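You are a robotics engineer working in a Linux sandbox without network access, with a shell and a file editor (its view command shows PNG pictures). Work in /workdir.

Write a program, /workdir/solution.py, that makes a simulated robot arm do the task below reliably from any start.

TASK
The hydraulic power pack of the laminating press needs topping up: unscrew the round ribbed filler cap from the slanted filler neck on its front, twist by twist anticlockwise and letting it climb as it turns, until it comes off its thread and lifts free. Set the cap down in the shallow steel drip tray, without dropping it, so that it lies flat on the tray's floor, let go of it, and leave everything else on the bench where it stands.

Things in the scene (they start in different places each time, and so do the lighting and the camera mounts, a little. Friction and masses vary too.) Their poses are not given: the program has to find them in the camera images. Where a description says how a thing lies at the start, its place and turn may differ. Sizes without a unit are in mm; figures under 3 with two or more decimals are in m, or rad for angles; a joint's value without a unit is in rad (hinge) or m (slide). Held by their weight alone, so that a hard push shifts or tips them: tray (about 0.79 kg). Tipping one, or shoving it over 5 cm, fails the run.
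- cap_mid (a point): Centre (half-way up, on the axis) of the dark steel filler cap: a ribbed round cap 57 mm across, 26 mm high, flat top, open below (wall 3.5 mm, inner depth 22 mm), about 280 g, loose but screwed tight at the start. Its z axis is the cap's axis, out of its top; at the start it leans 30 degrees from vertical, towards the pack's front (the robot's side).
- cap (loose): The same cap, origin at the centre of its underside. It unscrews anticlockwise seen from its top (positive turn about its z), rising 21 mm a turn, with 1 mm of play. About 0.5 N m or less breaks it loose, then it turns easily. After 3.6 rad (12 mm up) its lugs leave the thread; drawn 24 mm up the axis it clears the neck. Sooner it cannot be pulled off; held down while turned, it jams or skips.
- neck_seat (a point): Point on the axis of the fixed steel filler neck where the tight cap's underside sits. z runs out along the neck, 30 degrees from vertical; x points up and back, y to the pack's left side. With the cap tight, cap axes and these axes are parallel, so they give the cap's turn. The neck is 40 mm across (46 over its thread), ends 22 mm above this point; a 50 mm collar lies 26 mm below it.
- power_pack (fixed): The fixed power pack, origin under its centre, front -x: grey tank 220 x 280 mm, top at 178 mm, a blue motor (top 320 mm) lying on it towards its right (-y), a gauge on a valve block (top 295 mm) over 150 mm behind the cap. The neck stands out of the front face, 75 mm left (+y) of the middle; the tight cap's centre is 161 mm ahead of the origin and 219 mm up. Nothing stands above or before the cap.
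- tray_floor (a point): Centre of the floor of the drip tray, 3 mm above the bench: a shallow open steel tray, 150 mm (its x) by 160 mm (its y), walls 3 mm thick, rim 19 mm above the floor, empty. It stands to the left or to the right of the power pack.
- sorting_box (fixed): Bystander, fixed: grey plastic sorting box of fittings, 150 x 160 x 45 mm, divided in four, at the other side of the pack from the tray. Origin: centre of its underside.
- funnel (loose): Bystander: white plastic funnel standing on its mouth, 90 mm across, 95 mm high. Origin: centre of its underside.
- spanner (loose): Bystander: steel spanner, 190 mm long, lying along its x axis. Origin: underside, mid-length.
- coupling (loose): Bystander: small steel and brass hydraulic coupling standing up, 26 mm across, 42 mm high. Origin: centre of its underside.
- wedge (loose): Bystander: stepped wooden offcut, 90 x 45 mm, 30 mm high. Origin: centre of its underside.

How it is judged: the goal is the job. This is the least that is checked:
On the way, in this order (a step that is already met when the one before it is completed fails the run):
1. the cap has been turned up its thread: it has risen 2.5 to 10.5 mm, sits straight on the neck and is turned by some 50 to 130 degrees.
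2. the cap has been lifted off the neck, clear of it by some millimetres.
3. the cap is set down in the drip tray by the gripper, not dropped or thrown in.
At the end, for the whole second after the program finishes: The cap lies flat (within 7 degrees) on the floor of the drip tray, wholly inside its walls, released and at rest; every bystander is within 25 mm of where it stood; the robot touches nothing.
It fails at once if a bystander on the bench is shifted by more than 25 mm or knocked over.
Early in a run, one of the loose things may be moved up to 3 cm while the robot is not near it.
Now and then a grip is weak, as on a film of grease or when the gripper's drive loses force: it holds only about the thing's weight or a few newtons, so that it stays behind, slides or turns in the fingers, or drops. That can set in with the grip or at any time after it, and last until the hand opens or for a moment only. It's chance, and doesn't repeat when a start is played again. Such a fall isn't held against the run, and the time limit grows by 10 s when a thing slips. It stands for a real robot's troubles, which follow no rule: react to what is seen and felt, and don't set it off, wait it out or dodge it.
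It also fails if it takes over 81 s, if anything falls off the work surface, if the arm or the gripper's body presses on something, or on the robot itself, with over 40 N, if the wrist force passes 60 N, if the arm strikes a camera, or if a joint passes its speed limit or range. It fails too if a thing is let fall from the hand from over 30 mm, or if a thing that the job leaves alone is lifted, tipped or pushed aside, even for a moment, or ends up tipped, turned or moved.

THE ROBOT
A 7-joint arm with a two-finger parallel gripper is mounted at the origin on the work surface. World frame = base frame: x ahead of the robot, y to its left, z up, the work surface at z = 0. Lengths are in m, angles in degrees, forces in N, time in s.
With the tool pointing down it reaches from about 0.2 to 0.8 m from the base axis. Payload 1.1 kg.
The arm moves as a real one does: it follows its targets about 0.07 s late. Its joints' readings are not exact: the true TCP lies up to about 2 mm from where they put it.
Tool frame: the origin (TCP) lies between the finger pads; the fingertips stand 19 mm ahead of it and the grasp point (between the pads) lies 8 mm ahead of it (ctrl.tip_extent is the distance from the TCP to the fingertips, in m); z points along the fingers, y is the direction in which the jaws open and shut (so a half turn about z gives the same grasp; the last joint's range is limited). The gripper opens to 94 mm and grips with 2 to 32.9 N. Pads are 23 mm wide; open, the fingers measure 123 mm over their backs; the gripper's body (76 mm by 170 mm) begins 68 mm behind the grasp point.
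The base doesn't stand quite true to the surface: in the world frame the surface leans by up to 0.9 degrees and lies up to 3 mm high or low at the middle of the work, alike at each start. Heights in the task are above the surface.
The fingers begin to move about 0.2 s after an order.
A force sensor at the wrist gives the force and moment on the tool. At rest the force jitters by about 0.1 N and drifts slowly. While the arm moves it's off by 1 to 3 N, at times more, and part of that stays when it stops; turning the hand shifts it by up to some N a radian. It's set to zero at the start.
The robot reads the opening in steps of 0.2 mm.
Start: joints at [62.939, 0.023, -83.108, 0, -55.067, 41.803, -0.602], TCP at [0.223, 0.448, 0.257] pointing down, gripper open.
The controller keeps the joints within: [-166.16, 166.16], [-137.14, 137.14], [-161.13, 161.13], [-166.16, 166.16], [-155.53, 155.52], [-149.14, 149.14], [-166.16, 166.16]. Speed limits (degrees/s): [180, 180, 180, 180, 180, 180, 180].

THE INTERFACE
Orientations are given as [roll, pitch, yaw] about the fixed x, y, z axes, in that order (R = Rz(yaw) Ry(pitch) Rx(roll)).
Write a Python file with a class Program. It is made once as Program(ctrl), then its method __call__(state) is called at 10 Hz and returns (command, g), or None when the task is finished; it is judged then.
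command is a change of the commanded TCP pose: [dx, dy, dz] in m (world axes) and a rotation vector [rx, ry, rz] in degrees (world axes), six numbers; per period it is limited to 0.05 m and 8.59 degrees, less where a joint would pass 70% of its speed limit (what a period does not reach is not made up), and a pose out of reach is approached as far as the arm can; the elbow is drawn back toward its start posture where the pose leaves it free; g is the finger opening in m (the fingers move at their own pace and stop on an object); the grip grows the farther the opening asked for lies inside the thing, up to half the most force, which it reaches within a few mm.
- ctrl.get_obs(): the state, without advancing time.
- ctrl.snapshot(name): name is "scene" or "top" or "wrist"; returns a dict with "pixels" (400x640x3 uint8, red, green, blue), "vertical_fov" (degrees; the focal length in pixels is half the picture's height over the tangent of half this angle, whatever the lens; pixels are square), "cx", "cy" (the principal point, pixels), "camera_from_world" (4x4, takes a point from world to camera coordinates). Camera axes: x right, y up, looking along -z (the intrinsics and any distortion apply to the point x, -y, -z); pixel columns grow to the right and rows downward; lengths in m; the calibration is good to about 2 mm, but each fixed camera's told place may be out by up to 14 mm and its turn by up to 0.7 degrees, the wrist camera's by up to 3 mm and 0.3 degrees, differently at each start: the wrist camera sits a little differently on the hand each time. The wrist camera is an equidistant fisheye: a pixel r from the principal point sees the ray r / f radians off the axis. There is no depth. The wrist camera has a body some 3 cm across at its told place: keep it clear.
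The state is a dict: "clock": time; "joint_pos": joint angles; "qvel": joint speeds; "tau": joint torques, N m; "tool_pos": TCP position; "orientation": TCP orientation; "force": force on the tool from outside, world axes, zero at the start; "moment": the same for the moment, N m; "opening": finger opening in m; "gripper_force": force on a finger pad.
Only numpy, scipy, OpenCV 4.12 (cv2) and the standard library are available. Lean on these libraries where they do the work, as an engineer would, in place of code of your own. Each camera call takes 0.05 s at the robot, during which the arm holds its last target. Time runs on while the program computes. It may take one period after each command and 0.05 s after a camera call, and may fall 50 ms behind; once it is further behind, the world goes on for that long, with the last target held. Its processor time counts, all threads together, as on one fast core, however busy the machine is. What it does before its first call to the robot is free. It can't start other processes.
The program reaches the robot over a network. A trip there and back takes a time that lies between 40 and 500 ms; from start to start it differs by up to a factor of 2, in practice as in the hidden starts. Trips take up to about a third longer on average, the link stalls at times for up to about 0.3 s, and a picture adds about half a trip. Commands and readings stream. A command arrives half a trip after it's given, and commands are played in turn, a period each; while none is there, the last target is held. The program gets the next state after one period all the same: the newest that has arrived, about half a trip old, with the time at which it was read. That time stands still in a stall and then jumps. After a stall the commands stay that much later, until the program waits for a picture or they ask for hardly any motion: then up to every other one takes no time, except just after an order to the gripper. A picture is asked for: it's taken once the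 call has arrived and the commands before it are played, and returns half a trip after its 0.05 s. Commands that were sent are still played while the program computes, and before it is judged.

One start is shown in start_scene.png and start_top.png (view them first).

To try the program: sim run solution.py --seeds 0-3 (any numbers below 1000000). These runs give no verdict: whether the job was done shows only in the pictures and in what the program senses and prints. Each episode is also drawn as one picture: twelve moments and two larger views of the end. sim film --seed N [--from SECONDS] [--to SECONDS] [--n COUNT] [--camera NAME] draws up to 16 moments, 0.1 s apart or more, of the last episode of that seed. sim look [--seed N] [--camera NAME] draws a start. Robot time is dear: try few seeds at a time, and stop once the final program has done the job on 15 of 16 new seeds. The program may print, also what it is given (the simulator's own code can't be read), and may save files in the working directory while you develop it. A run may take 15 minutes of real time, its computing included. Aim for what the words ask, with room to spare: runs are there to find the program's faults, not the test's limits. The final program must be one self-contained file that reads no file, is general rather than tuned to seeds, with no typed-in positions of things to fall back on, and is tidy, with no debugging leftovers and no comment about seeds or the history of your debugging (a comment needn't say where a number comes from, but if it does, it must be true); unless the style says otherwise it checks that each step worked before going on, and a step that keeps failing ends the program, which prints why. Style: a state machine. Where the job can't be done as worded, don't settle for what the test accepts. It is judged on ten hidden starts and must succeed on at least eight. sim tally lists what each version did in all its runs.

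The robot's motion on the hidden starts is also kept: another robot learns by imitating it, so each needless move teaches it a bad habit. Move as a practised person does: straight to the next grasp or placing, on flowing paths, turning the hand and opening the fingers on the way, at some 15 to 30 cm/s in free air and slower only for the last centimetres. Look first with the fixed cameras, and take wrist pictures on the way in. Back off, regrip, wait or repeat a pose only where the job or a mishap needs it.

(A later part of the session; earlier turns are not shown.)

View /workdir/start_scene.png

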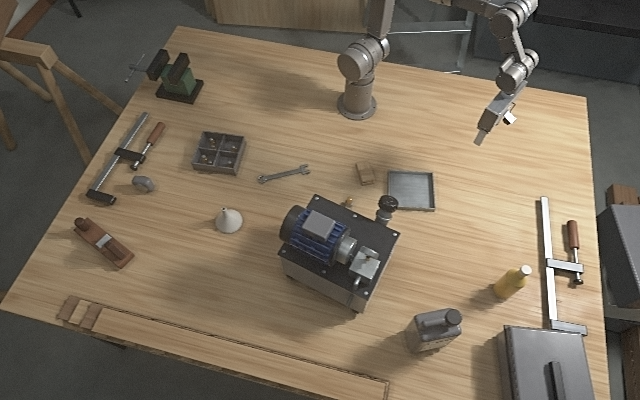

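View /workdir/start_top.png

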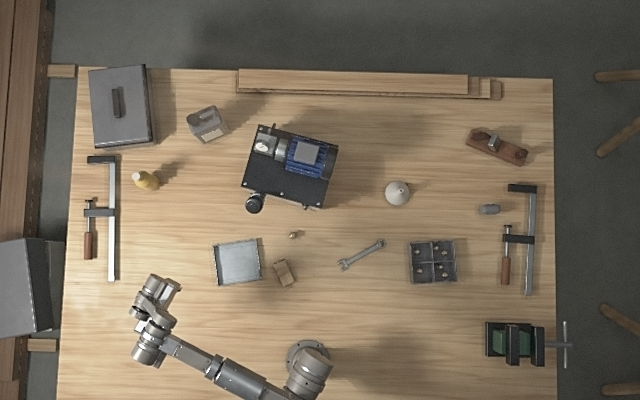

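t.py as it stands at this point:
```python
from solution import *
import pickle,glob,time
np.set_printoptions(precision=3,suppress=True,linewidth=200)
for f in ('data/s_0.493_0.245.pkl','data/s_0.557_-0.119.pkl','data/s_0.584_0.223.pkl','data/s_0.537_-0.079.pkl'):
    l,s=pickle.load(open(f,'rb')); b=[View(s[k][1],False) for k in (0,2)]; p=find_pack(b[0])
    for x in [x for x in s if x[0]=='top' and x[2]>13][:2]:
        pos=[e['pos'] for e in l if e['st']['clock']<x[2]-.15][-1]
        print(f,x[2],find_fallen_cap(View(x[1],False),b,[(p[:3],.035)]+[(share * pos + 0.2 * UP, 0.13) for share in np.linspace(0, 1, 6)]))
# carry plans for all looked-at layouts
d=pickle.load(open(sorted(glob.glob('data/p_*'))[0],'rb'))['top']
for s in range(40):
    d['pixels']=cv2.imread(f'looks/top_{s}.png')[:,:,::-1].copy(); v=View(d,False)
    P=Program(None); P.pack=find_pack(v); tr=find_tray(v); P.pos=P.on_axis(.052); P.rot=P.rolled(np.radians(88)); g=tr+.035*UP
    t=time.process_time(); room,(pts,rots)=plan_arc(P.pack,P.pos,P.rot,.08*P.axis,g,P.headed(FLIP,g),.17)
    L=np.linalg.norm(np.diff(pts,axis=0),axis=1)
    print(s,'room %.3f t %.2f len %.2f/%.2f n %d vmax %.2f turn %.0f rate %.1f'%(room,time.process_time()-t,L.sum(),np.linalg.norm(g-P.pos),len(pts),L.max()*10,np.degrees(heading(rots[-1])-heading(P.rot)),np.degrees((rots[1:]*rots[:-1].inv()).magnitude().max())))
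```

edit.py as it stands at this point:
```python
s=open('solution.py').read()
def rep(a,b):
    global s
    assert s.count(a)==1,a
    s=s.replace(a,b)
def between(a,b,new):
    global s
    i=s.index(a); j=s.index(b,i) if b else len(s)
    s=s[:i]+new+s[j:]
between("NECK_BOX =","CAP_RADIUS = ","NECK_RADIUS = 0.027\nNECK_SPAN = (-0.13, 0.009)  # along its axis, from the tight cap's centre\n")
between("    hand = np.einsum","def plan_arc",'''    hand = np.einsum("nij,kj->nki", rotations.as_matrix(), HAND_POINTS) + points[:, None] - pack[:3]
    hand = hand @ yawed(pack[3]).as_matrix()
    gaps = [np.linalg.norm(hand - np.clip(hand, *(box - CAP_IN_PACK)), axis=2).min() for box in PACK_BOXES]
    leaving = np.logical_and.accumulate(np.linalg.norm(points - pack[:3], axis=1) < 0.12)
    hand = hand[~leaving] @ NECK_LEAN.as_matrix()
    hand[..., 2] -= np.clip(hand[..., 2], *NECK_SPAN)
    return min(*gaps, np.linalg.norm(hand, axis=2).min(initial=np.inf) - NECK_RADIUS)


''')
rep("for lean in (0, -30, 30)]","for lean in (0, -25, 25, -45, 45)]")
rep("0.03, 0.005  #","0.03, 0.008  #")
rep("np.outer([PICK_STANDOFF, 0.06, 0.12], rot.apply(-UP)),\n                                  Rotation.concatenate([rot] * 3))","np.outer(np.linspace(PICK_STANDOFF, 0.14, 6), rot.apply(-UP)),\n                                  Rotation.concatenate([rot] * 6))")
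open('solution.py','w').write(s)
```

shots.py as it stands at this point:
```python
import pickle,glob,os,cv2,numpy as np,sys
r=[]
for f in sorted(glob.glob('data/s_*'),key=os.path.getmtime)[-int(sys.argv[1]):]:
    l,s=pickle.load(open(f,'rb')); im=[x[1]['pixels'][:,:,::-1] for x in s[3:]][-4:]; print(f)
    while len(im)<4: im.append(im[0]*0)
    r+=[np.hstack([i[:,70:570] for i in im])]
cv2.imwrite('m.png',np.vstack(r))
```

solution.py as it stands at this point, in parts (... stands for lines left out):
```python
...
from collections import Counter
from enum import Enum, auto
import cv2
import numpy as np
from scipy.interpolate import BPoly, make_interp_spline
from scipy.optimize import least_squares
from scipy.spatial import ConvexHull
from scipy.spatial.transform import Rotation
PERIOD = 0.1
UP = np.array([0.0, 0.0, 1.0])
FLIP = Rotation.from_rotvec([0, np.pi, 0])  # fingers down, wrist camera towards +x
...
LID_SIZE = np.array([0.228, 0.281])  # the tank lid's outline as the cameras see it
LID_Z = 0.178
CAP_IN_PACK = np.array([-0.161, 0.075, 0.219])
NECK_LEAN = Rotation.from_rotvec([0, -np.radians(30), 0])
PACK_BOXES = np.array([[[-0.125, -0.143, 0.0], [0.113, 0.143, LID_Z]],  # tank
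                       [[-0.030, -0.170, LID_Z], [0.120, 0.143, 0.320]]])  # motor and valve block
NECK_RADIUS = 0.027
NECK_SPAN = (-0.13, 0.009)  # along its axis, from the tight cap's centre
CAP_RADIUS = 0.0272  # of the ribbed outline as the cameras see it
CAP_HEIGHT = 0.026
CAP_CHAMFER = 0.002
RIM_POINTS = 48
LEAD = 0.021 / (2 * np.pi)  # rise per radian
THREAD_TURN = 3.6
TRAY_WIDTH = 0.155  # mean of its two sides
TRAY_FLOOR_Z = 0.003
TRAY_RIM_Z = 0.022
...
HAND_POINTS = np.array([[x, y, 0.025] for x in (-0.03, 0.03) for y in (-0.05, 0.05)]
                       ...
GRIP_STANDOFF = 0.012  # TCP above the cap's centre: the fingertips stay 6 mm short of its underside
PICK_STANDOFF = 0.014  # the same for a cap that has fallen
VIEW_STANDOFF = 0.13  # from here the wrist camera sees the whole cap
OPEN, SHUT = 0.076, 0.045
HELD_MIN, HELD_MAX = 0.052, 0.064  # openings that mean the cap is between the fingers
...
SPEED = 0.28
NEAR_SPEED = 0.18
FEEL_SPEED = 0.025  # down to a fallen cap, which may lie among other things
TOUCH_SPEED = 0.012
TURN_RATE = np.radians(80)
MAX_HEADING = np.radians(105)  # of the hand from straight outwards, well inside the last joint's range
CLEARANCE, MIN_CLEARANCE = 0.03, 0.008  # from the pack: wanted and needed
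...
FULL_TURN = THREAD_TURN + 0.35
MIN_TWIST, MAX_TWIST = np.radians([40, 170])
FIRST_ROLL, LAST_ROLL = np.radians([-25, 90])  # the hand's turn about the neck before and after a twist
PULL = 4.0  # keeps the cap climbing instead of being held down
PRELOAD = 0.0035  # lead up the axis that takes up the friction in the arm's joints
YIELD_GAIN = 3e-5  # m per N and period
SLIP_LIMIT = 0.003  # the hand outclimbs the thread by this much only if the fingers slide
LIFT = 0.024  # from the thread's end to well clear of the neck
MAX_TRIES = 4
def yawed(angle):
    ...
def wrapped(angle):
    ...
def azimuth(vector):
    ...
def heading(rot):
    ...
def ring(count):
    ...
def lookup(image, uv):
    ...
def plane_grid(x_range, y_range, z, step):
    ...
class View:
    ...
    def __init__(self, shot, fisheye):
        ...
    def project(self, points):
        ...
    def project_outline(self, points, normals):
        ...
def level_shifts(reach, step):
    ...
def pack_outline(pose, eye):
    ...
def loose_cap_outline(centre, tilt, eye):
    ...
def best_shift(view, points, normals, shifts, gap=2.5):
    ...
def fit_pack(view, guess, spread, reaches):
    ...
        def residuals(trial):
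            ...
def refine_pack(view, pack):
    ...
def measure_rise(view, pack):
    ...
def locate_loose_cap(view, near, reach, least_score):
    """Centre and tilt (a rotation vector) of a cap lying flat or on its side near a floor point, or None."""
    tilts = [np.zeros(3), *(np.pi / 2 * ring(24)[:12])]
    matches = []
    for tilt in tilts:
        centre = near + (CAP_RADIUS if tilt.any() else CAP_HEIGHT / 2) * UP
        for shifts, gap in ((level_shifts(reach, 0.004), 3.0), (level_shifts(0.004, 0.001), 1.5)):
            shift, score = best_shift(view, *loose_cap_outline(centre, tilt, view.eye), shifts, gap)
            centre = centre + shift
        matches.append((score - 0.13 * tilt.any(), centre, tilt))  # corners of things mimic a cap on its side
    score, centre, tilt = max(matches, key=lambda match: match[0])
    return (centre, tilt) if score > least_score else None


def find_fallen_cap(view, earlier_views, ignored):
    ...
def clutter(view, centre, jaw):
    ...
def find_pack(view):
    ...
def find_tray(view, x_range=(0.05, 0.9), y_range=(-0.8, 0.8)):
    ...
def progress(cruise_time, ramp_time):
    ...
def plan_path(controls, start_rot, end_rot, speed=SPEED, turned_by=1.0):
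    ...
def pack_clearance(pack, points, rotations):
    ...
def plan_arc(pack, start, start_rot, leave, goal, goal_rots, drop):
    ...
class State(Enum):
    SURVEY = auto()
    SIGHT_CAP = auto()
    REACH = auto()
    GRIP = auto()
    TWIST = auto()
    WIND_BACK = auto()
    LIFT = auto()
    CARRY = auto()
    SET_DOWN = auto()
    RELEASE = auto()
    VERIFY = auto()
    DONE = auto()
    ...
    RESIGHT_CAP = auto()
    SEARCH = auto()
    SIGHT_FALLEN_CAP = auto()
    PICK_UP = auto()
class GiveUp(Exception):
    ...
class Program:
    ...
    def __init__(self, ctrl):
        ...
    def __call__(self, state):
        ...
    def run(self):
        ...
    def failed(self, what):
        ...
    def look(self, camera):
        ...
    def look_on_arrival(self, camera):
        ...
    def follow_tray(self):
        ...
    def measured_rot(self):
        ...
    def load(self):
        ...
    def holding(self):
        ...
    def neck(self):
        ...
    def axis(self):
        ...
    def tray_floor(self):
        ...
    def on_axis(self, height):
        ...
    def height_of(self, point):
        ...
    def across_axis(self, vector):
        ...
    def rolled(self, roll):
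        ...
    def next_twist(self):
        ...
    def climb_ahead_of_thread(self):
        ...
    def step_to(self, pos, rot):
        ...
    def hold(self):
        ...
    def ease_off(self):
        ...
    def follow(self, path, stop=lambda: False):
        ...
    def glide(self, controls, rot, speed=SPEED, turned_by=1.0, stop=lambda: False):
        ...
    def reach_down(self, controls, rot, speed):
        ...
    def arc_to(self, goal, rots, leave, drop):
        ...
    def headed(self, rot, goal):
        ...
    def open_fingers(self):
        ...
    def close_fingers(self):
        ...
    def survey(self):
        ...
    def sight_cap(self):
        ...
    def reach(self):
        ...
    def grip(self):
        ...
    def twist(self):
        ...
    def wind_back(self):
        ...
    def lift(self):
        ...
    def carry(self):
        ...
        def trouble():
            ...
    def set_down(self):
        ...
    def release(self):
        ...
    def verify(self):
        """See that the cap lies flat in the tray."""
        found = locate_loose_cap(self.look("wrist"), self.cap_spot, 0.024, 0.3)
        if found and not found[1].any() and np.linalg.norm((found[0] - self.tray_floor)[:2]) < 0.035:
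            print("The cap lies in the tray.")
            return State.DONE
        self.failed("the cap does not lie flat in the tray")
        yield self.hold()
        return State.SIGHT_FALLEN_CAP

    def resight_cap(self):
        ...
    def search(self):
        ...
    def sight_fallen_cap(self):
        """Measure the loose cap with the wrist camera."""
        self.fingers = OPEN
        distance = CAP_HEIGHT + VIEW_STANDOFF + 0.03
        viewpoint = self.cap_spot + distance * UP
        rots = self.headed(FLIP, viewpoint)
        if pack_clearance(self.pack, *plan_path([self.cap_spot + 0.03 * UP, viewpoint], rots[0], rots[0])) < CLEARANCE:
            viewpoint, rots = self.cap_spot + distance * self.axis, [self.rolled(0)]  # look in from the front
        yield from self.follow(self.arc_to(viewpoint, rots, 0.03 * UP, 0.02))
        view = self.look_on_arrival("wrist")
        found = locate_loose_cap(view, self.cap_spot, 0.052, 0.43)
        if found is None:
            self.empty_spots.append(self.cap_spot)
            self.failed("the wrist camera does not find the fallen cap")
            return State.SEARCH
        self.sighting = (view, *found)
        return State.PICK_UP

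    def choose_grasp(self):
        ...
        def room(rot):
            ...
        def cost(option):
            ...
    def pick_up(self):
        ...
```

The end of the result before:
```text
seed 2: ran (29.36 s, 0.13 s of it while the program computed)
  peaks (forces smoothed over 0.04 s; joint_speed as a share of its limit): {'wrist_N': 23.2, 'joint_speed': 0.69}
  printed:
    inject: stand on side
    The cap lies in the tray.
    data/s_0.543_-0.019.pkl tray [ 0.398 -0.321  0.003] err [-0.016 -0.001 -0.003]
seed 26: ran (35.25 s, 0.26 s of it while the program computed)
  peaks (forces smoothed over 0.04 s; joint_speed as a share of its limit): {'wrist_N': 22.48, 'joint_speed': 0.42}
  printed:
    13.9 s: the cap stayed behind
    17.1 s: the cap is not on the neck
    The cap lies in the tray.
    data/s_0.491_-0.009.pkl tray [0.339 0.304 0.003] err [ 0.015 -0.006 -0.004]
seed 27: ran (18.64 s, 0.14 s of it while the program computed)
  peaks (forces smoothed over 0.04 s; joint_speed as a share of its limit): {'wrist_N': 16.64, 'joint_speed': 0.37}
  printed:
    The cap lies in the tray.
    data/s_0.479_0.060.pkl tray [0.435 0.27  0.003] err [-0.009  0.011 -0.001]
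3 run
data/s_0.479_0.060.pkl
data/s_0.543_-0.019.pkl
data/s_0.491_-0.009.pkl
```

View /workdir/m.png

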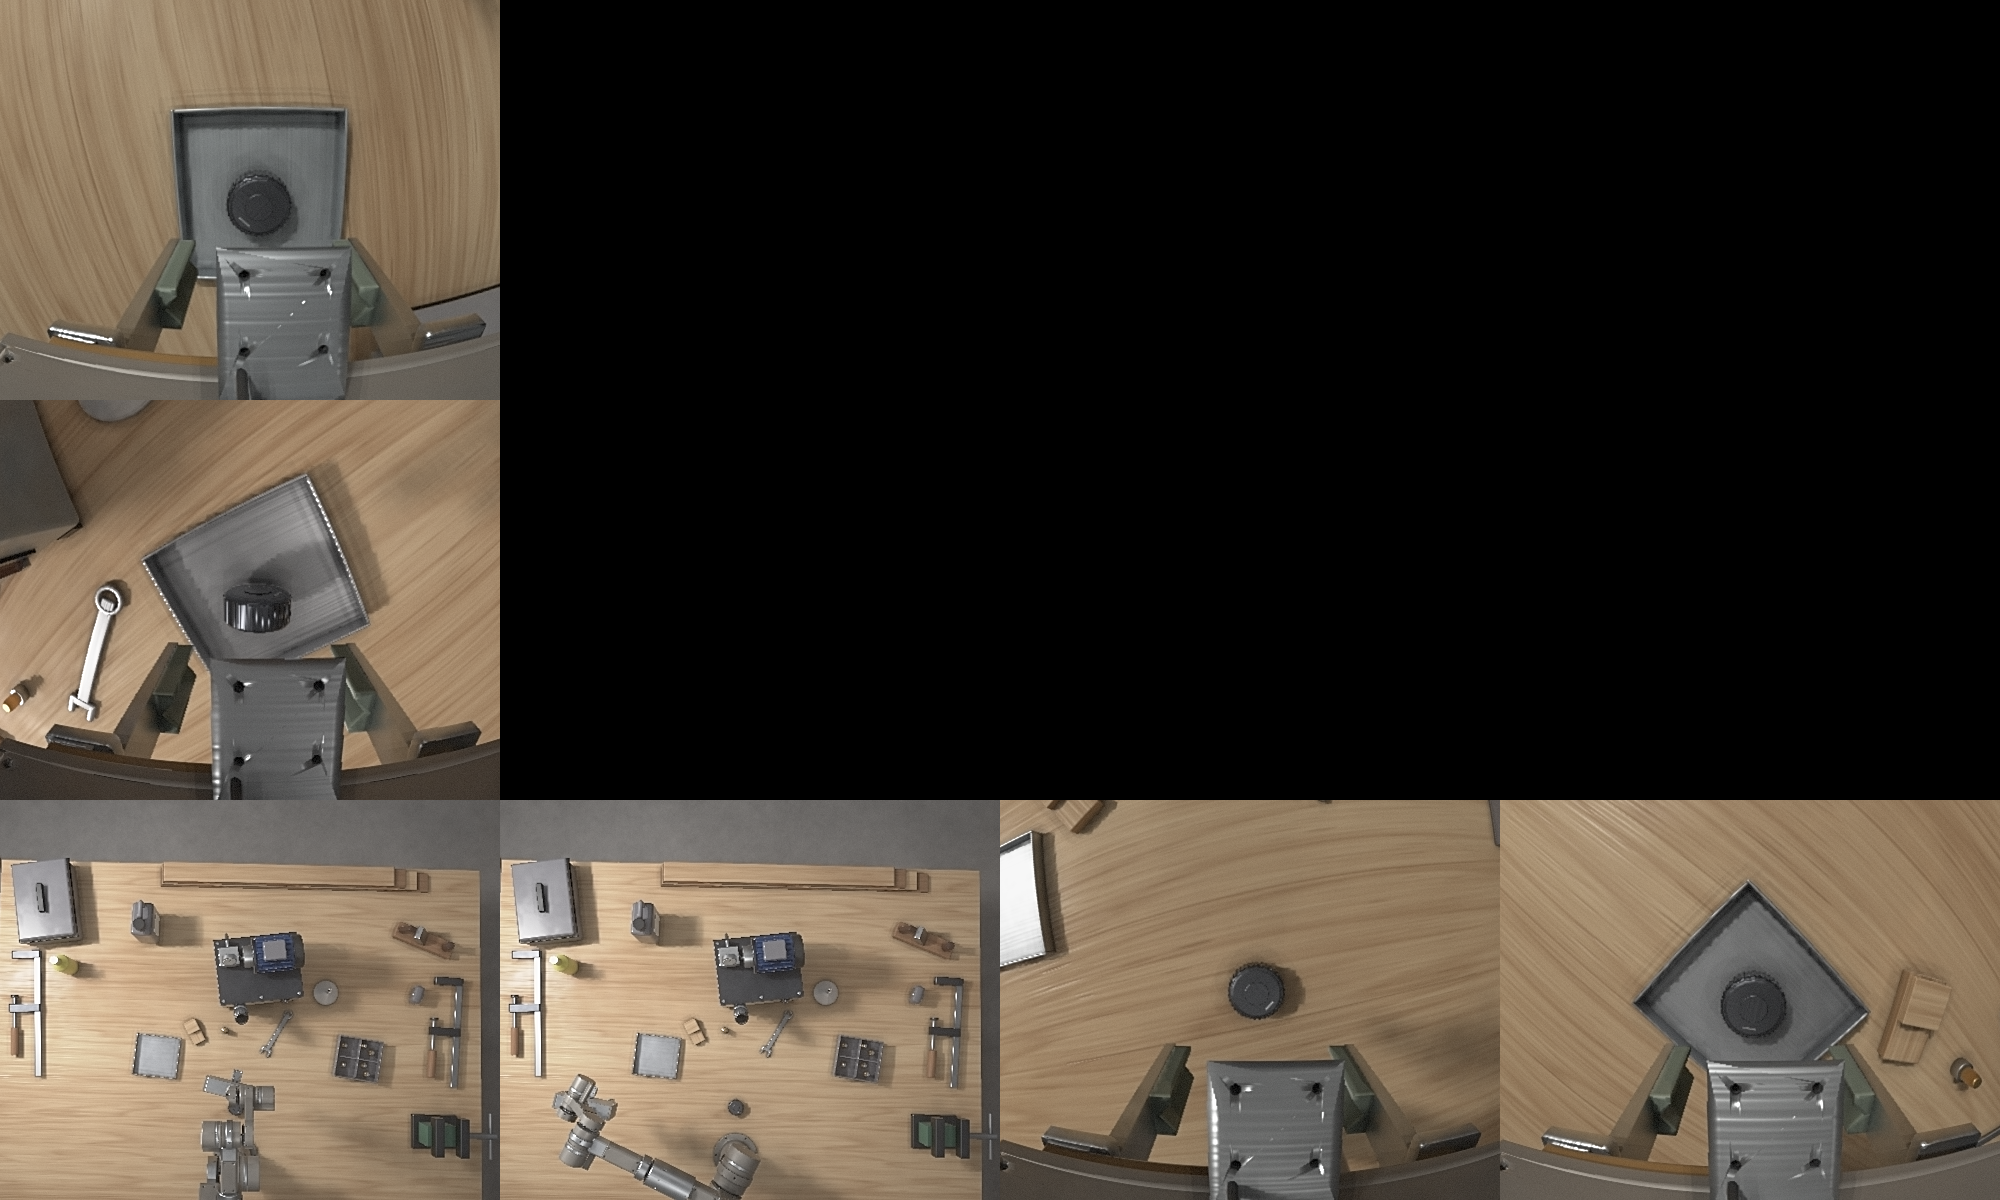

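```bash
cd /workdir; cat > t.py <<'E'
from solution import *
import pickle,glob
np.set_printoptions(precision=2,suppress=True,linewidth=200)
for f in sorted(glob.glob('data/s_*')):
    l,s=pickle.load(open(f,'rb'))
    for x in s[3:]:
        if x[0]!='wrist':continue
        e=[e for e in l if e['st']['clock']<x[2]-.1][-1]
        if e['name'] not in('release','end','sight_fallen_cap','pick_up','verify','search') or e['pos'][2]>.2: continue
        v=View(x[1],True); near=e['pos']*[1,1,0]+[0,0,.002]; m=[]
        for tilt in [np.zeros(3), *(np.pi / 2 * ring(24)[:12])]:
            c=near+(CAP_RADIUS if tilt.any() else .013)*UP
            for sh,g in ((level_shifts(.03, 0.004), 3.0), (level_shifts(0.004, 0.001), 1.5)):
                d,q=best_shift(v,*loose_cap_outline(c,tilt,v.eye),sh,g); c=c+d
            q2=best_shift(v,*loose_cap_outline(c,tilt,v.eye),np.zeros((1,3)),4)[1]
            m.append((q,q2,*tilt[:2]))
        m=np.array(m); k=m[1:,0].argmax()+1
        print(f,round(x[2]),'flat',m[0,:2],'side',m[k])
E
python3 t.py
```

```text
data/s_0.432_-0.024.pkl 27 flat [0.88 0.94] side [0.44 0.59 1.57 0.  ]
data/s_0.477_0.090.pkl 18 flat [0.89 0.94] side [ 0.49  0.64 -1.36  0.79]
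data/s_0.479_0.060.pkl 17 flat [0.79 0.86] side [0.49 0.62 1.36 0.79]
data/s_0.486_-0.025.pkl 19 flat [0.89 0.93] side [ 0.5   0.6  -1.36  0.79]
data/s_0.491_-0.009.pkl 24 flat [0.92 0.98] side [0.59 0.72 0.41 1.52]
data/s_0.491_-0.009.pkl 34 flat [0.72 0.82] side [ 0.44  0.59 -1.36  0.79]
data/s_0.493_-0.021.pkl 31 flat [0.82 0.91] side [0.45 0.66 1.57 0.  ]
data/s_0.493_0.245.pkl 18 flat [0.03 0.02] side [0.05 0.02 0.   1.57]
data/s_0.514_-0.012.pkl 19 flat [0.76 0.86] side [ 0.54  0.72 -1.36  0.79]
data/s_0.514_0.040.pkl 18 flat [0.79 0.87] side [ 0.42  0.62 -1.36  0.79]
data/s_0.527_-0.002.pkl 19 flat [0.94 0.97] side [ 0.48  0.61 -1.11  1.11]
data/s_0.537_-0.079.pkl 27 flat [0.68 0.73] side [ 0.42  0.56 -1.36  0.79]
data/s_0.543_-0.019.pkl 28 flat [0.46 0.67] side [0.51 0.64 0.79 1.36]
data/s_0.544_-0.019.pkl 18 flat [0.94 0.98] side [ 0.45  0.53 -1.36  0.79]
data/s_0.544_0.043.pkl 26 flat [0.54 0.63] side [ 0.45  0.58 -0.41  1.52]
data/s_0.544_0.043.pkl 27 flat [0.57 0.59] side [ 0.51  0.59 -0.41  1.52]
data/s_0.544_0.043.pkl 33 flat [0.66 0.79] side [0.52 0.6  1.57 0.  ]
data/s_0.544_0.043.pkl 34 flat [0.68 0.74] side [0.57 0.68 1.57 0.  ]
data/s_0.544_0.043.pkl 40 flat [0.68 0.78] side [0.52 0.59 1.57 0.  ]
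data/s_0.557_-0.119.pkl 19 flat [0.76 0.96] side [0.51 0.7  1.57 0.  ]
data/s_0.557_-0.119.pkl 27 flat [0.56 0.8 ] side [0.49 0.7  1.57 0.  ]
data/s_0.564_0.127.pkl 18 flat [0.68 0.71] side [ 0.44  0.63 -1.52  0.41]
data/s_0.572_0.055.pkl 17 flat [0.69 0.87] side [ 0.45  0.61 -1.11  1.11]
data/s_0.572_0.060.pkl 17 flat [0.75 0.84] side [0.47 0.75 1.57 0.  ]
data/s_0.573_0.220.pkl 17 flat [0.77 0.87] side [0.51 0.69 1.57 0.  ]
data/s_0.577_0.212.pkl 18 flat [0.79 0.89] side [ 0.51  0.68 -0.79  1.36]
data/s_0.584_0.223.pkl 18 flat [0.81 0.97] side [0.56 0.67 1.52 0.41]
data/s_0.584_0.223.pkl 25 flat [0.67 0.88] side [ 0.5   0.64 -1.52  0.41]
```

```bash
cd /workdir; cp ed.py edit.py; cat >> edit.py <<'E'
rep("matches.append((score - 0.13 * tilt.any(), centre, tilt))  # corners of things mimic a cap on its side","matches.append((score, centre, tilt))")
rep("0.024, 0.3)","0.024, 0.4)")
rep("0.052, 0.43)","0.052, 0.46)")
open('solution.py','w').write(s)
E
python3 edit.py; cat solution.py wrap.txt inj4.txt > devdrop.py; sim run devdrop.py --seeds 2 | grep -v drawn; python3 shots.py 1; sed -n '1,75p;/^def progress/,$p' solution.py
```

View /workdir/m.png

```text
seed 2: ran (40.42 s, 0.09 s of it while the program computed)
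  peaks (forces smoothed over 0.04 s; joint_speed as a share of its limit): {'wrist_N': 18.44, 'joint_speed': 0.69}
  printed:
    inject: stand on side
    27.5 s: the cap does not lie flat in the tray
    The cap lies in the tray.
    data/s_0.543_-0.019.pkl tray [ 0.398 -0.321  0.003] err [-0.016 -0.001 -0.003]
1 run
data/s_0.543_-0.019.pkl
"""Unscrew the power pack's filler cap and set it down in the drip tray.

Lengths are in m, forces in N and angles in rad unless a name or call says otherwise.
"""
from collections import Counter
from enum import Enum, auto

import cv2
import numpy as np
from scipy.interpolate import BPoly, make_interp_spline
from scipy.optimize import least_squares
from scipy.spatial import ConvexHull
from scipy.spatial.transform import Rotation

PERIOD = 0.1
UP = np.array([0.0, 0.0, 1.0])
FLIP = Rotation.from_rotvec([0, np.pi, 0])  # fingers down, wrist camera towards +x

# Shapes of the things.
LID_SIZE = np.array([0.228, 0.281])  # the tank lid's outline as the cameras see it
LID_Z = 0.178
CAP_IN_PACK = np.array([-0.161, 0.075, 0.219])
NECK_LEAN = Rotation.from_rotvec([0, -np.radians(30), 0])
PACK_BOXES = np.array([[[-0.125, -0.143, 0.0], [0.113, 0.143, LID_Z]],  # tank
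                       [[-0.030, -0.170, LID_Z], [0.120, 0.143, 0.320]]])  # motor and valve block
NECK_RADIUS = 0.027
NECK_SPAN = (-0.13, 0.009)  # along its axis, from the tight cap's centre
CAP_RADIUS = 0.0272  # of the ribbed outline as the cameras see it
CAP_HEIGHT = 0.026
CAP_CHAMFER = 0.002
RIM_POINTS = 48
LEAD = 0.021 / (2 * np.pi)  # rise per radian
THREAD_TURN = 3.6
TRAY_WIDTH = 0.155  # mean of its two sides
TRAY_FLOOR_Z = 0.003
TRAY_RIM_Z = 0.022

# The hand: corners of the fingers, the body, the wrist and its camera in the tool frame.
HAND_POINTS = np.array([[x, y, 0.025] for x in (-0.03, 0.03) for y in (-0.05, 0.05)]
                       + [[x, y, z] for x in (-0.038, 0.038) for y in np.linspace(-0.085, 0.085, 5)
                          for z in (-0.06, -0.11)]
                       + [[x, y, z] for x in (-0.04, 0.04) for y in (-0.04, 0.04) for z in (-0.15, -0.2, -0.25)]
                       + [[-0.1, y, z] for y in (-0.015, 0.025) for z in (-0.115, -0.16)])
GRIP_STANDOFF = 0.012  # TCP above the cap's centre: the fingertips stay 6 mm short of its underside
PICK_STANDOFF = 0.014  # the same for a cap that has fallen
VIEW_STANDOFF = 0.13  # from here the wrist camera sees the whole cap
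OPEN, SHUT = 0.076, 0.045
HELD_MIN, HELD_MAX = 0.052, 0.064  # openings that mean the cap is between the fingers

# Motion.
SPEED = 0.28
NEAR_SPEED = 0.18
FEEL_SPEED = 0.025  # down to a fallen cap, which may lie among other things
TOUCH_SPEED = 0.012
TURN_RATE = np.radians(80)
MAX_HEADING = np.radians(105)  # of the hand from straight outwards, well inside the last joint's range
CLEARANCE, MIN_CLEARANCE = 0.03, 0.008  # from the pack: wanted and needed

# Unscrewing.
FULL_TURN = THREAD_TURN + 0.35
MIN_TWIST, MAX_TWIST = np.radians([40, 170])
FIRST_ROLL, LAST_ROLL = np.radians([-25, 90])  # the hand's turn about the neck before and after a twist
PULL = 4.0  # keeps the cap climbing instead of being held down
PRELOAD = 0.0035  # lead up the axis that takes up the friction in the arm's joints
YIELD_GAIN = 3e-5  # m per N and period
SLIP_LIMIT = 0.003  # the hand outclimbs the thread by this much only if the fingers slide
LIFT = 0.024  # from the thread's end to well clear of the neck

MAX_TRIES = 4


def yawed(angle):
    return Rotation.from_rotvec([0, 0, angle])


def progress(cruise_time, ramp_time):
    """Share of a move done after each period: smooth start, steady pace, smooth stop."""
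    ramp_time = min(ramp_time, max(cruise_time, 0.2))
    count = int(np.ceil((cruise_time + ramp_time) / PERIOD)) + 1
    times = (np.arange(count) + 0.5) * PERIOD
    pace = np.sin(np.pi / 2 * np.minimum(np.minimum(times, times[::-1]) / ramp_time, 1))
    return np.cumsum(pace) / pace.sum()


def plan_path(controls, start_rot, end_rot, speed=SPEED, turned_by=1.0):
    """Poses, one per period, along a Bezier curve; the hand has turned after the share turned_by of it."""
    curve = BPoly(np.array(controls)[:, None], [0, 1])
    knots = np.linspace(0, 1, 100)
    lengths = np.r_[0, np.cumsum(np.linalg.norm(np.diff(curve(knots), axis=0), axis=1) + 1e-9)]
    turn = (end_rot * start_rot.inv()).as_rotvec()
    shares = progress(max(lengths[-1] / speed, np.linalg.norm(turn) / TURN_RATE / turned_by), 0.5)
    points = curve(np.interp(shares * lengths[-1], lengths, knots))
    return points, Rotation.from_rotvec(np.outer(np.minimum(shares / turned_by, 1), turn)) * start_rot


def pack_clearance(pack, points, rotations):
    """Least distance between the hand and the power pack over the given poses.

    The neck does not count while a path that begins at it is still leaving it.
    """
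    hand = np.einsum("nij,kj->nki", rotations.as_matrix(), HAND_POINTS) + points[:, None] - pack[:3]
    hand = hand @ yawed(pack[3]).as_matrix()
    gaps = [np.linalg.norm(hand - np.clip(hand, *(box - CAP_IN_PACK)), axis=2).min() for box in PACK_BOXES]
    leaving = np.logical_and.accumulate(np.linalg.norm(points - pack[:3], axis=1) < 0.12)
    hand = hand[~leaving] @ NECK_LEAN.as_matrix()
    hand[..., 2] -= np.clip(hand[..., 2], *NECK_SPAN)
    return min(*gaps, np.linalg.norm(hand, axis=2).min(initial=np.inf) - NECK_RADIUS)


def plan_arc(pack, start, start_rot, leave, goal, goal_rots, drop):
    """An arc that sets off along leave and comes down on goal from drop above it.

    Takes the first of goal_rots, and the least bow round the pack's front, that keeps clear of the pack.
    Returns the clearance and the path.
    """
    front = yawed(pack[3]).apply([-1, 0, 0])
    first, last = start + leave, goal + drop * UP
    middle = np.r_[(first[:2] + last[:2]) / 2, max(first[2], last[2])]
    options = []
    for rot in goal_rots:
        for bow in np.arange(0, 0.31, 0.06):
            path = plan_path([start, first, middle + bow * front, last, last - drop / 4 * UP, goal],
                             start_rot, rot, turned_by=0.9)
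            options.append((pack_clearance(pack, *path), path))
            if options[-1][0] > CLEARANCE:
                return options[-1]
    return max(options, key=lambda option: option[0])


# ---------------------------------------------------------------- the state machine

class State(Enum):
    SURVEY = auto()
    SIGHT_CAP = auto()
    REACH = auto()
    GRIP = auto()
    TWIST = auto()
    WIND_BACK = auto()
    LIFT = auto()
    CARRY = auto()
    SET_DOWN = auto()
    RELEASE = auto()
    VERIFY = auto()
    DONE = auto()
    # Only after a mishap:
    RESIGHT_CAP = auto()
    SEARCH = auto()
    SIGHT_FALLEN_CAP = auto()
    PICK_UP = auto()


class GiveUp(Exception):
    """A step keeps failing."""


class Program:
    """Each state is a generator method of its name: it yields a command per period and returns the next state."""

    def __init__(self, ctrl):
        self.ctrl = ctrl
        self.obs = None
        self.pos = self.rot = None  # commanded TCP pose
        self.home = None
        self.fingers = OPEN
        self.failures = Counter()
        self.top_views = []  # taken while the cap was on the neck
        self.top_error = np.zeros(3)  # to be added to what the top camera reports
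        self.pack = None  # the tight cap's centre and the pack's yaw
        self.tray = None  # as the top camera reports it
        self.turned = 0.0  # how far the cap has been unscrewed
        self.off_axis = np.zeros(3)  # where the neck is felt to be, from where it was seen
        self.free_force = np.zeros(3)  # force reading just before the grip
        self.carried_force = 0.0  # upward force reading with the cap in the air
        self.leave = None  # first stretch of the carry
        self.place_rot = FLIP  # orientation of the hand that lays the cap flat, heading aside
        self.cap_spot = None  # point of the floor near the loose cap
        self.empty_spots = []  # where the wrist camera has looked for it in vain
        self.sighting = None  # wrist view of the loose cap, its centre and its tilt
        self.commands = self.run()

    def __call__(self, state):
        self.obs = state
        return next(self.commands, None)

    def run(self):
        self.pos = self.home = np.array(self.obs["tool_pos"])
        self.rot = self.measured_rot()
        state = State.SURVEY
        try:
            while state is not State.DONE:
                state = yield from getattr(self, state.name.lower())()
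        except GiveUp as reason:
            print(f"Stopped in {state.name}: {reason}")

    def failed(self, what):
        """Count a failure; the same one too often ends the program."""
        self.failures[what] += 1
        if self.failures[what] >= MAX_TRIES:
            raise GiveUp(f"{what} ({MAX_TRIES} times)")
        print(f"{self.obs['clock']:.1f} s: {what}")

    # Senses.

    def look(self, camera):
        return View(self.ctrl.snapshot(camera), fisheye=camera == "wrist")

    def look_on_arrival(self, camera):
        """Take a picture after a move. If a joint's limit cut the move short, go on from where the hand is."""
        view = self.look(camera)
        self.obs = self.ctrl.get_obs()
        if (np.linalg.norm(self.obs["tool_pos"] - self.pos) > 0.012
                or (self.measured_rot() * self.rot.inv()).magnitude() > np.radians(4)):
            self.pos, self.rot = np.array(self.obs["tool_pos"]), self.measured_rot()
        return view

    def follow_tray(self):
        """Take the tray's place anew, as it may have been moved. The wrist camera helps if the arm hides it."""
        window = self.tray_floor[:2, None] + [-0.2, 0.2]
        self.top_views[1:] = [self.look("top")]
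        tray = find_tray(self.top_views[1], *window)
        if tray is None and (tray := find_tray(self.look("wrist"), *window)) is not None:
            tray[:2] -= self.top_error[:2]
        if tray is not None and np.linalg.norm(tray - self.tray) < 0.06:
            self.tray = tray

    def measured_rot(self):
        return Rotation.from_euler("xyz", self.obs["orientation"], degrees=True)

    def load(self):
        return self.obs["force"] - self.free_force

    def holding(self):
        return HELD_MIN < self.obs["opening"] < HELD_MAX

    # The neck and the tray.

    @property
    def neck(self):
        return yawed(self.pack[3]) * NECK_LEAN

    @property
    def axis(self):
        return self.neck.apply(UP)

    @property
    def tray_floor(self):
        return self.tray + self.top_error

    def on_axis(self, height):
        return self.pack[:3] + self.off_axis + height * self.axis

    def height_of(self, point):
        return (point - self.pack[:3]) @ self.axis

    def across_axis(self, vector):
        return vector - (vector @ self.axis) * self.axis

    def rolled(self, roll):
        return self.neck * yawed(roll) * FLIP

    def next_twist(self):
        """The hand's roll at the start of the coming twist, and the twist's angle."""
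        left = max(FULL_TURN - self.turned, MIN_TWIST)
        angle = left if left < MAX_TWIST else left / 2
        return min(FIRST_ROLL, LAST_ROLL - angle), angle

    def climb_ahead_of_thread(self):
        """The hand's measured height up the neck, less what its measured turn accounts for."""
        return self.height_of(self.obs["tool_pos"]) - LEAD * heading(self.neck.inv() * self.measured_rot())

    # Motions.

    def step_to(self, pos, rot):
        command = np.r_[pos - self.pos, (rot * self.rot.inv()).as_rotvec(degrees=True)]
        self.pos, self.rot = pos, rot
        return command, self.fingers

    def hold(self):
        return self.step_to(self.pos, self.rot)

    def ease_off(self):
        """Take the target back to where the hand is, so that it stops pressing."""
        return self.step_to(np.array(self.obs["tool_pos"]), self.rot)

    def follow(self, path, stop=lambda: False):
        """Play a path. Returns False if stop() ended it early."""
        for pos, rot in zip(*path):
            if stop():
                return False
            yield self.step_to(pos, rot)
        return True

    def glide(self, controls, rot, speed=SPEED, turned_by=1.0, stop=lambda: False):
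        return (yield from self.follow(plan_path([self.pos, *controls], self.rot, rot, speed, turned_by), stop))

    def reach_down(self, controls, rot, speed):
        """Glide to a grasp. Returns False, having stopped pressing, if the hand lands on something."""
        self.free_force = np.array(self.obs["force"])
        if (yield from self.glide(controls, rot, speed, 0.85, lambda: np.linalg.norm(self.load()) > 10)):
            return True
        yield self.ease_off()
        self.failed("the hand met something on its way to the cap")
        return False

    def arc_to(self, goal, rots, leave, drop):
        room, path = plan_arc(self.pack, self.pos, self.rot, leave, goal, rots, drop)
        if room < MIN_CLEARANCE:
            raise GiveUp("no way there keeps clear of the pack")
        return path

    def headed(self, rot, goal):
        """rot turned about the vertical to headings that the wrist can take at goal, the least turn first."""
        present = wrapped(heading(self.rot) - azimuth(self.pos))
        turns = np.linspace(-MAX_HEADING, MAX_HEADING, 15)
        turns = turns[np.abs(turns - present) < np.radians(100)]
        return sorted((yawed(azimuth(goal) + turn - heading(rot)) * rot for turn in turns),
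                      key=lambda option: (option * self.rot.inv()).magnitude())

    def open_fingers(self):
        self.fingers = OPEN
        for _ in range(30):
            if self.obs["opening"] > HELD_MAX:
                return
            yield self.hold()
        raise GiveUp("the fingers do not open")

    def close_fingers(self):
        """Returns whether the fingers stopped on something of the cap's width."""
        self.fingers = SHUT
        for _ in range(20):
            yield self.hold()
            if self.obs["opening"] > HELD_MAX and self.obs["gripper_force"] < 0.1:
                self.free_force = np.array(self.obs["force"])
            if self.obs["opening"] < HELD_MIN or (self.holding() and self.obs["gripper_force"] > 1):
                break
        return self.holding()

    # States.

    def survey(self):
        """Find the pack and the tray with the top camera."""
        view = self.look("top")
        self.top_views = [view]
        self.pack, self.tray = find_pack(view), find_tray(view)
        if self.pack is None or self.tray is None:
            self.failed("the top camera does not find the " + ("pack" if self.pack is None else "tray"))
            yield self.hold()
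            return State.SURVEY
        return State.SIGHT_CAP

    def sight_cap(self):
        """Fly in towards the neck and measure the pack with the wrist camera on the way."""
        viewpoint = self.on_axis(VIEW_STANDOFF)
        yield from self.glide([viewpoint + 0.04 * self.axis, viewpoint], self.rolled(FIRST_ROLL))
        while (pack := refine_pack(self.look("wrist"), self.pack)) is None:
            self.failed("the wrist camera does not find the cap on the pack")
            yield self.hold()
        self.top_error = pack[:3] - self.pack[:3]
        self.pack = pack
        return State.REACH

    def reach(self):
        """Come down the neck's axis with the fingers round the cap."""
        grasp = self.on_axis(GRIP_STANDOFF + LEAD * self.turned)
        arrived = yield from self.reach_down([grasp + 0.06 * self.axis, grasp + 0.04 * self.axis, grasp],
                                             self.rolled(self.next_twist()[0]), NEAR_SPEED)
        return State.GRIP if arrived else State.RESIGHT_CAP

    def grip(self):
        """Close the fingers on the cap."""
        if (yield from self.close_fingers()):
            return State.TWIST
        self.failed("the fingers missed the cap")
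        return State.RESIGHT_CAP

    def twist(self):
        """Turn the cap along its helix, pulling lightly and giving way to side forces."""
        roll, angle = self.next_twist()
        start = self.height_of(self.obs["tool_pos"])
        start_climb = self.climb_ahead_of_thread()
        give, felt = np.zeros(3), []
        for turn in angle * np.r_[0, progress(angle / TURN_RATE, 0.5)]:
            give += YIELD_GAIN * (self.load() + PULL * self.axis)
            height = start + LEAD * turn + PRELOAD * min(0.4 + turn, 1)
            yield self.step_to(self.on_axis(height) + give, self.rolled(roll + turn))
            felt.append(self.obs["tool_pos"] - self.pack[:3])
            on_thread = self.turned + turn < THREAD_TURN - 0.3
            if not self.holding() or (on_thread and self.climb_ahead_of_thread() - start_climb > SLIP_LIMIT):
                self.failed("the cap slipped in the fingers")
                return State.RESIGHT_CAP
        self.turned += angle
        self.off_axis = self.across_axis(np.mean(felt, axis=0))
        return State.WIND_BACK if self.turned < FULL_TURN - 0.1 else State.LIFT

    def wind_back(self):
        """Let go and turn the hand back for the next twist; check on the tray while the fingers open."""
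        grasp = self.on_axis(GRIP_STANDOFF + LEAD * self.turned)
        self.fingers = OPEN
        yield self.hold()
        self.follow_tray()
        yield self.step_to(grasp, self.rot)
        yield from self.open_fingers()
        yield from self.glide([grasp], self.rolled(self.next_twist()[0]))
        return State.GRIP

    def lift(self):
        """Draw the cap up the axis until it is clear of the neck."""
        clear = self.height_of(self.obs["tool_pos"]) + LIFT
        speed = 0.0
        while self.height_of(self.pos) < clear:
            if self.load() @ self.axis < -15 or not self.holding():
                self.failed("the cap stayed on the neck")
                return State.RESIGHT_CAP
            speed = min(speed + 0.01, 0.05)
            give = YIELD_GAIN * self.across_axis(self.load())
            yield self.step_to(self.pos + speed * PERIOD * self.axis + give, self.rot)
        self.leave = 0.08 * self.axis
        return State.CARRY

    def carry(self):
        """Swing the cap to just above the tray's floor, levelling it on the way."""
        hand_offset = self.place_rot.apply([0, 0, -GRIP_STANDOFF])[2]
        goal = self.tray_floor + (CAP_HEIGHT / 2 + hand_offset + 0.010) * UP
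        forces = []

        def trouble():
            forces.append(self.obs["force"][2])
            return not self.holding() or np.linalg.norm(self.load()) > 18

        path = self.arc_to(goal, self.headed(self.place_rot, goal), self.leave, 0.17)
        arrived = yield from self.follow(path, trouble)
        self.carried_force = np.median(forces)
        at_neck = np.linalg.norm(self.obs["tool_pos"] - self.pack[:3]) < 0.15
        if arrived or (self.holding() and np.linalg.norm(self.obs["tool_pos"] - goal) < 0.04):
            return State.SET_DOWN
        if self.holding() and not at_neck:
            yield self.ease_off()
            self.failed("the cap met something on its way to the tray")
            self.leave = 0.1 * UP
            return State.CARRY
        self.failed("the cap stayed behind" if at_neck else "the cap fell")
        return State.RESIGHT_CAP if at_neck else State.SEARCH

    def set_down(self):
        """Lower the cap until the tray's floor is felt."""
        lowest = self.pos[2] - 0.028
        while self.obs["force"][2] - self.carried_force < 4:
            if not self.holding():
                self.failed("the cap fell")
                self.cap_spot = self.tray_floor
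                return State.SIGHT_FALLEN_CAP
            if self.pos[2] < lowest:
                raise GiveUp("the tray's floor is not where it should be")
            yield self.step_to(self.pos - TOUCH_SPEED * PERIOD * UP, self.rot)
        return State.RELEASE

    def release(self):
        """Let go and draw the hand up."""
        self.fingers = OPEN
        yield self.step_to(self.obs["tool_pos"] + 0.002 * UP, self.rot)
        yield from self.open_fingers()
        self.cap_spot = np.r_[self.pos[:2], self.tray_floor[2]]
        yield from self.glide([self.pos + 0.06 * UP, self.cap_spot + (CAP_HEIGHT / 2 + VIEW_STANDOFF) * UP],
                              yawed(heading(self.rot)) * FLIP)
        return State.VERIFY

    def verify(self):
        """See that the cap lies flat in the tray."""
        found = locate_loose_cap(self.look("wrist"), self.cap_spot, 0.024, 0.4)
        if found and not found[1].any() and np.linalg.norm((found[0] - self.tray_floor)[:2]) < 0.035:
            print("The cap lies in the tray.")
            return State.DONE
        self.failed("the cap does not lie flat in the tray")
        yield self.hold()
        return State.SIGHT_FALLEN_CAP

    def resight_cap(self):
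        """Let go, back off up the axis and see how far the cap has come."""
        self.fingers = OPEN
        yield self.ease_off()
        yield from self.open_fingers()
        viewpoint = self.on_axis(VIEW_STANDOFF + LEAD * THREAD_TURN)
        yield from self.glide([self.pos + 0.04 * self.axis, viewpoint], self.rolled(FIRST_ROLL))
        rise = measure_rise(self.look_on_arrival("wrist"), self.pack)
        if rise is None:
            self.failed("the cap is not on the neck")
            return State.SEARCH
        self.turned = min(rise / LEAD, THREAD_TURN)
        if len(self.top_views) < 2:
            self.follow_tray()
        return State.REACH

    def search(self):
        """Draw the arm out of the top camera's way and look for the fallen cap."""
        self.fingers = OPEN
        drawn_in = yawed(azimuth(self.pos)).apply([0.28, 0, 0.3])
        ignored = [(spot - self.top_error, 0.035) for spot in (self.pack[:3], *self.empty_spots)]
        for lookout in (drawn_in, self.home):
            yield from self.follow(self.arc_to(lookout, self.headed(FLIP, lookout), self.rot.apply(-0.05 * UP), 0.02))
            arm = [(share * lookout + 0.2 * UP, 0.13) for share in np.linspace(0, 1, 6)]
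            spot = find_fallen_cap(self.look_on_arrival("top"), self.top_views, ignored + arm)
            if spot is not None:
                self.cap_spot = spot + self.top_error
                return State.SIGHT_FALLEN_CAP
        self.failed("the top camera does not find the fallen cap")
        self.cap_spot = self.tray_floor  # steel on steel shows least from afar
        return State.SIGHT_FALLEN_CAP

    def sight_fallen_cap(self):
        """Measure the loose cap with the wrist camera."""
        self.fingers = OPEN
        distance = CAP_HEIGHT + VIEW_STANDOFF + 0.03
        viewpoint = self.cap_spot + distance * UP
        rots = self.headed(FLIP, viewpoint)
        if pack_clearance(self.pack, *plan_path([self.cap_spot + 0.03 * UP, viewpoint], rots[0], rots[0])) < CLEARANCE:
            viewpoint, rots = self.cap_spot + distance * self.axis, [self.rolled(0)]  # look in from the front
        yield from self.follow(self.arc_to(viewpoint, rots, 0.03 * UP, 0.02))
        view = self.look_on_arrival("wrist")
        found = locate_loose_cap(view, self.cap_spot, 0.052, 0.46)
        if found is None:
            self.empty_spots.append(self.cap_spot)
            self.failed("the wrist camera does not find the fallen cap")
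            return State.SEARCH
        self.sighting = (view, *found)
        return State.PICK_UP

    def choose_grasp(self):
        """The hand's orientation for taking up the loose cap, and the one for laying it flat."""
        view, centre, tilt = self.sighting
        if tilt.any():  # on its side: grip the level diameter and lean 45 degrees one way, then the other
            levels = [yawed(azimuth(tilt) + side * np.pi / 2) * FLIP for side in (1, -1)]
            leans = [Rotation.from_rotvec(side * tilt / 2) for side in (1, -1)]
            options = [(lean * level, lean.inv() * level) for level in levels for lean in leans]
        else:  # flat: any diameter will do, and the hand may lean if the pack is in the way
            leans = [Rotation.from_rotvec([0, lean, 0], degrees=True) for lean in (0, -25, 25, -45, 45)]
            options = [(rot * lean, rot * lean) for rot in self.headed(FLIP, centre) for lean in leans]

        def room(rot):
            return pack_clearance(self.pack, centre + np.outer(np.linspace(PICK_STANDOFF, 0.14, 6), rot.apply(-UP)),
                                  Rotation.concatenate([rot] * 6))

        def cost(option):
            rot = option[0]
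            return (clutter(view, centre, rot.apply([0, 1, 0])) + 0.15 * (rot * self.rot.inv()).magnitude()
                    + 30 * max(CLEARANCE - room(rot), 0))

        options = [option for option in options if room(option[0]) > MIN_CLEARANCE
                   and abs(wrapped(heading(option[0]) - azimuth(centre))) < MAX_HEADING + 0.3]
        if not options:
            raise GiveUp("the fallen cap lies where the hand cannot get at it")
        return min(options, key=cost)

    def pick_up(self):
        """Take the loose cap up again."""
        rot, self.place_rot = self.choose_grasp()
        back = rot.apply(-UP)
        grasp = self.sighting[1] + PICK_STANDOFF * back
        yield from self.glide([grasp + 0.14 * back, grasp + 0.09 * back, grasp + 0.04 * back], rot, NEAR_SPEED, 0.85)
        if (yield from self.reach_down([grasp], rot, FEEL_SPEED)):
            if (yield from self.close_fingers()):
                self.leave = 0.2 * back
                return State.CARRY
            self.failed("the fingers missed the cap")
        yield from self.open_fingers()
        yield from self.glide([self.pos + 0.08 * back], self.rot)
        return State.SIGHT_FALLEN_CAP
```

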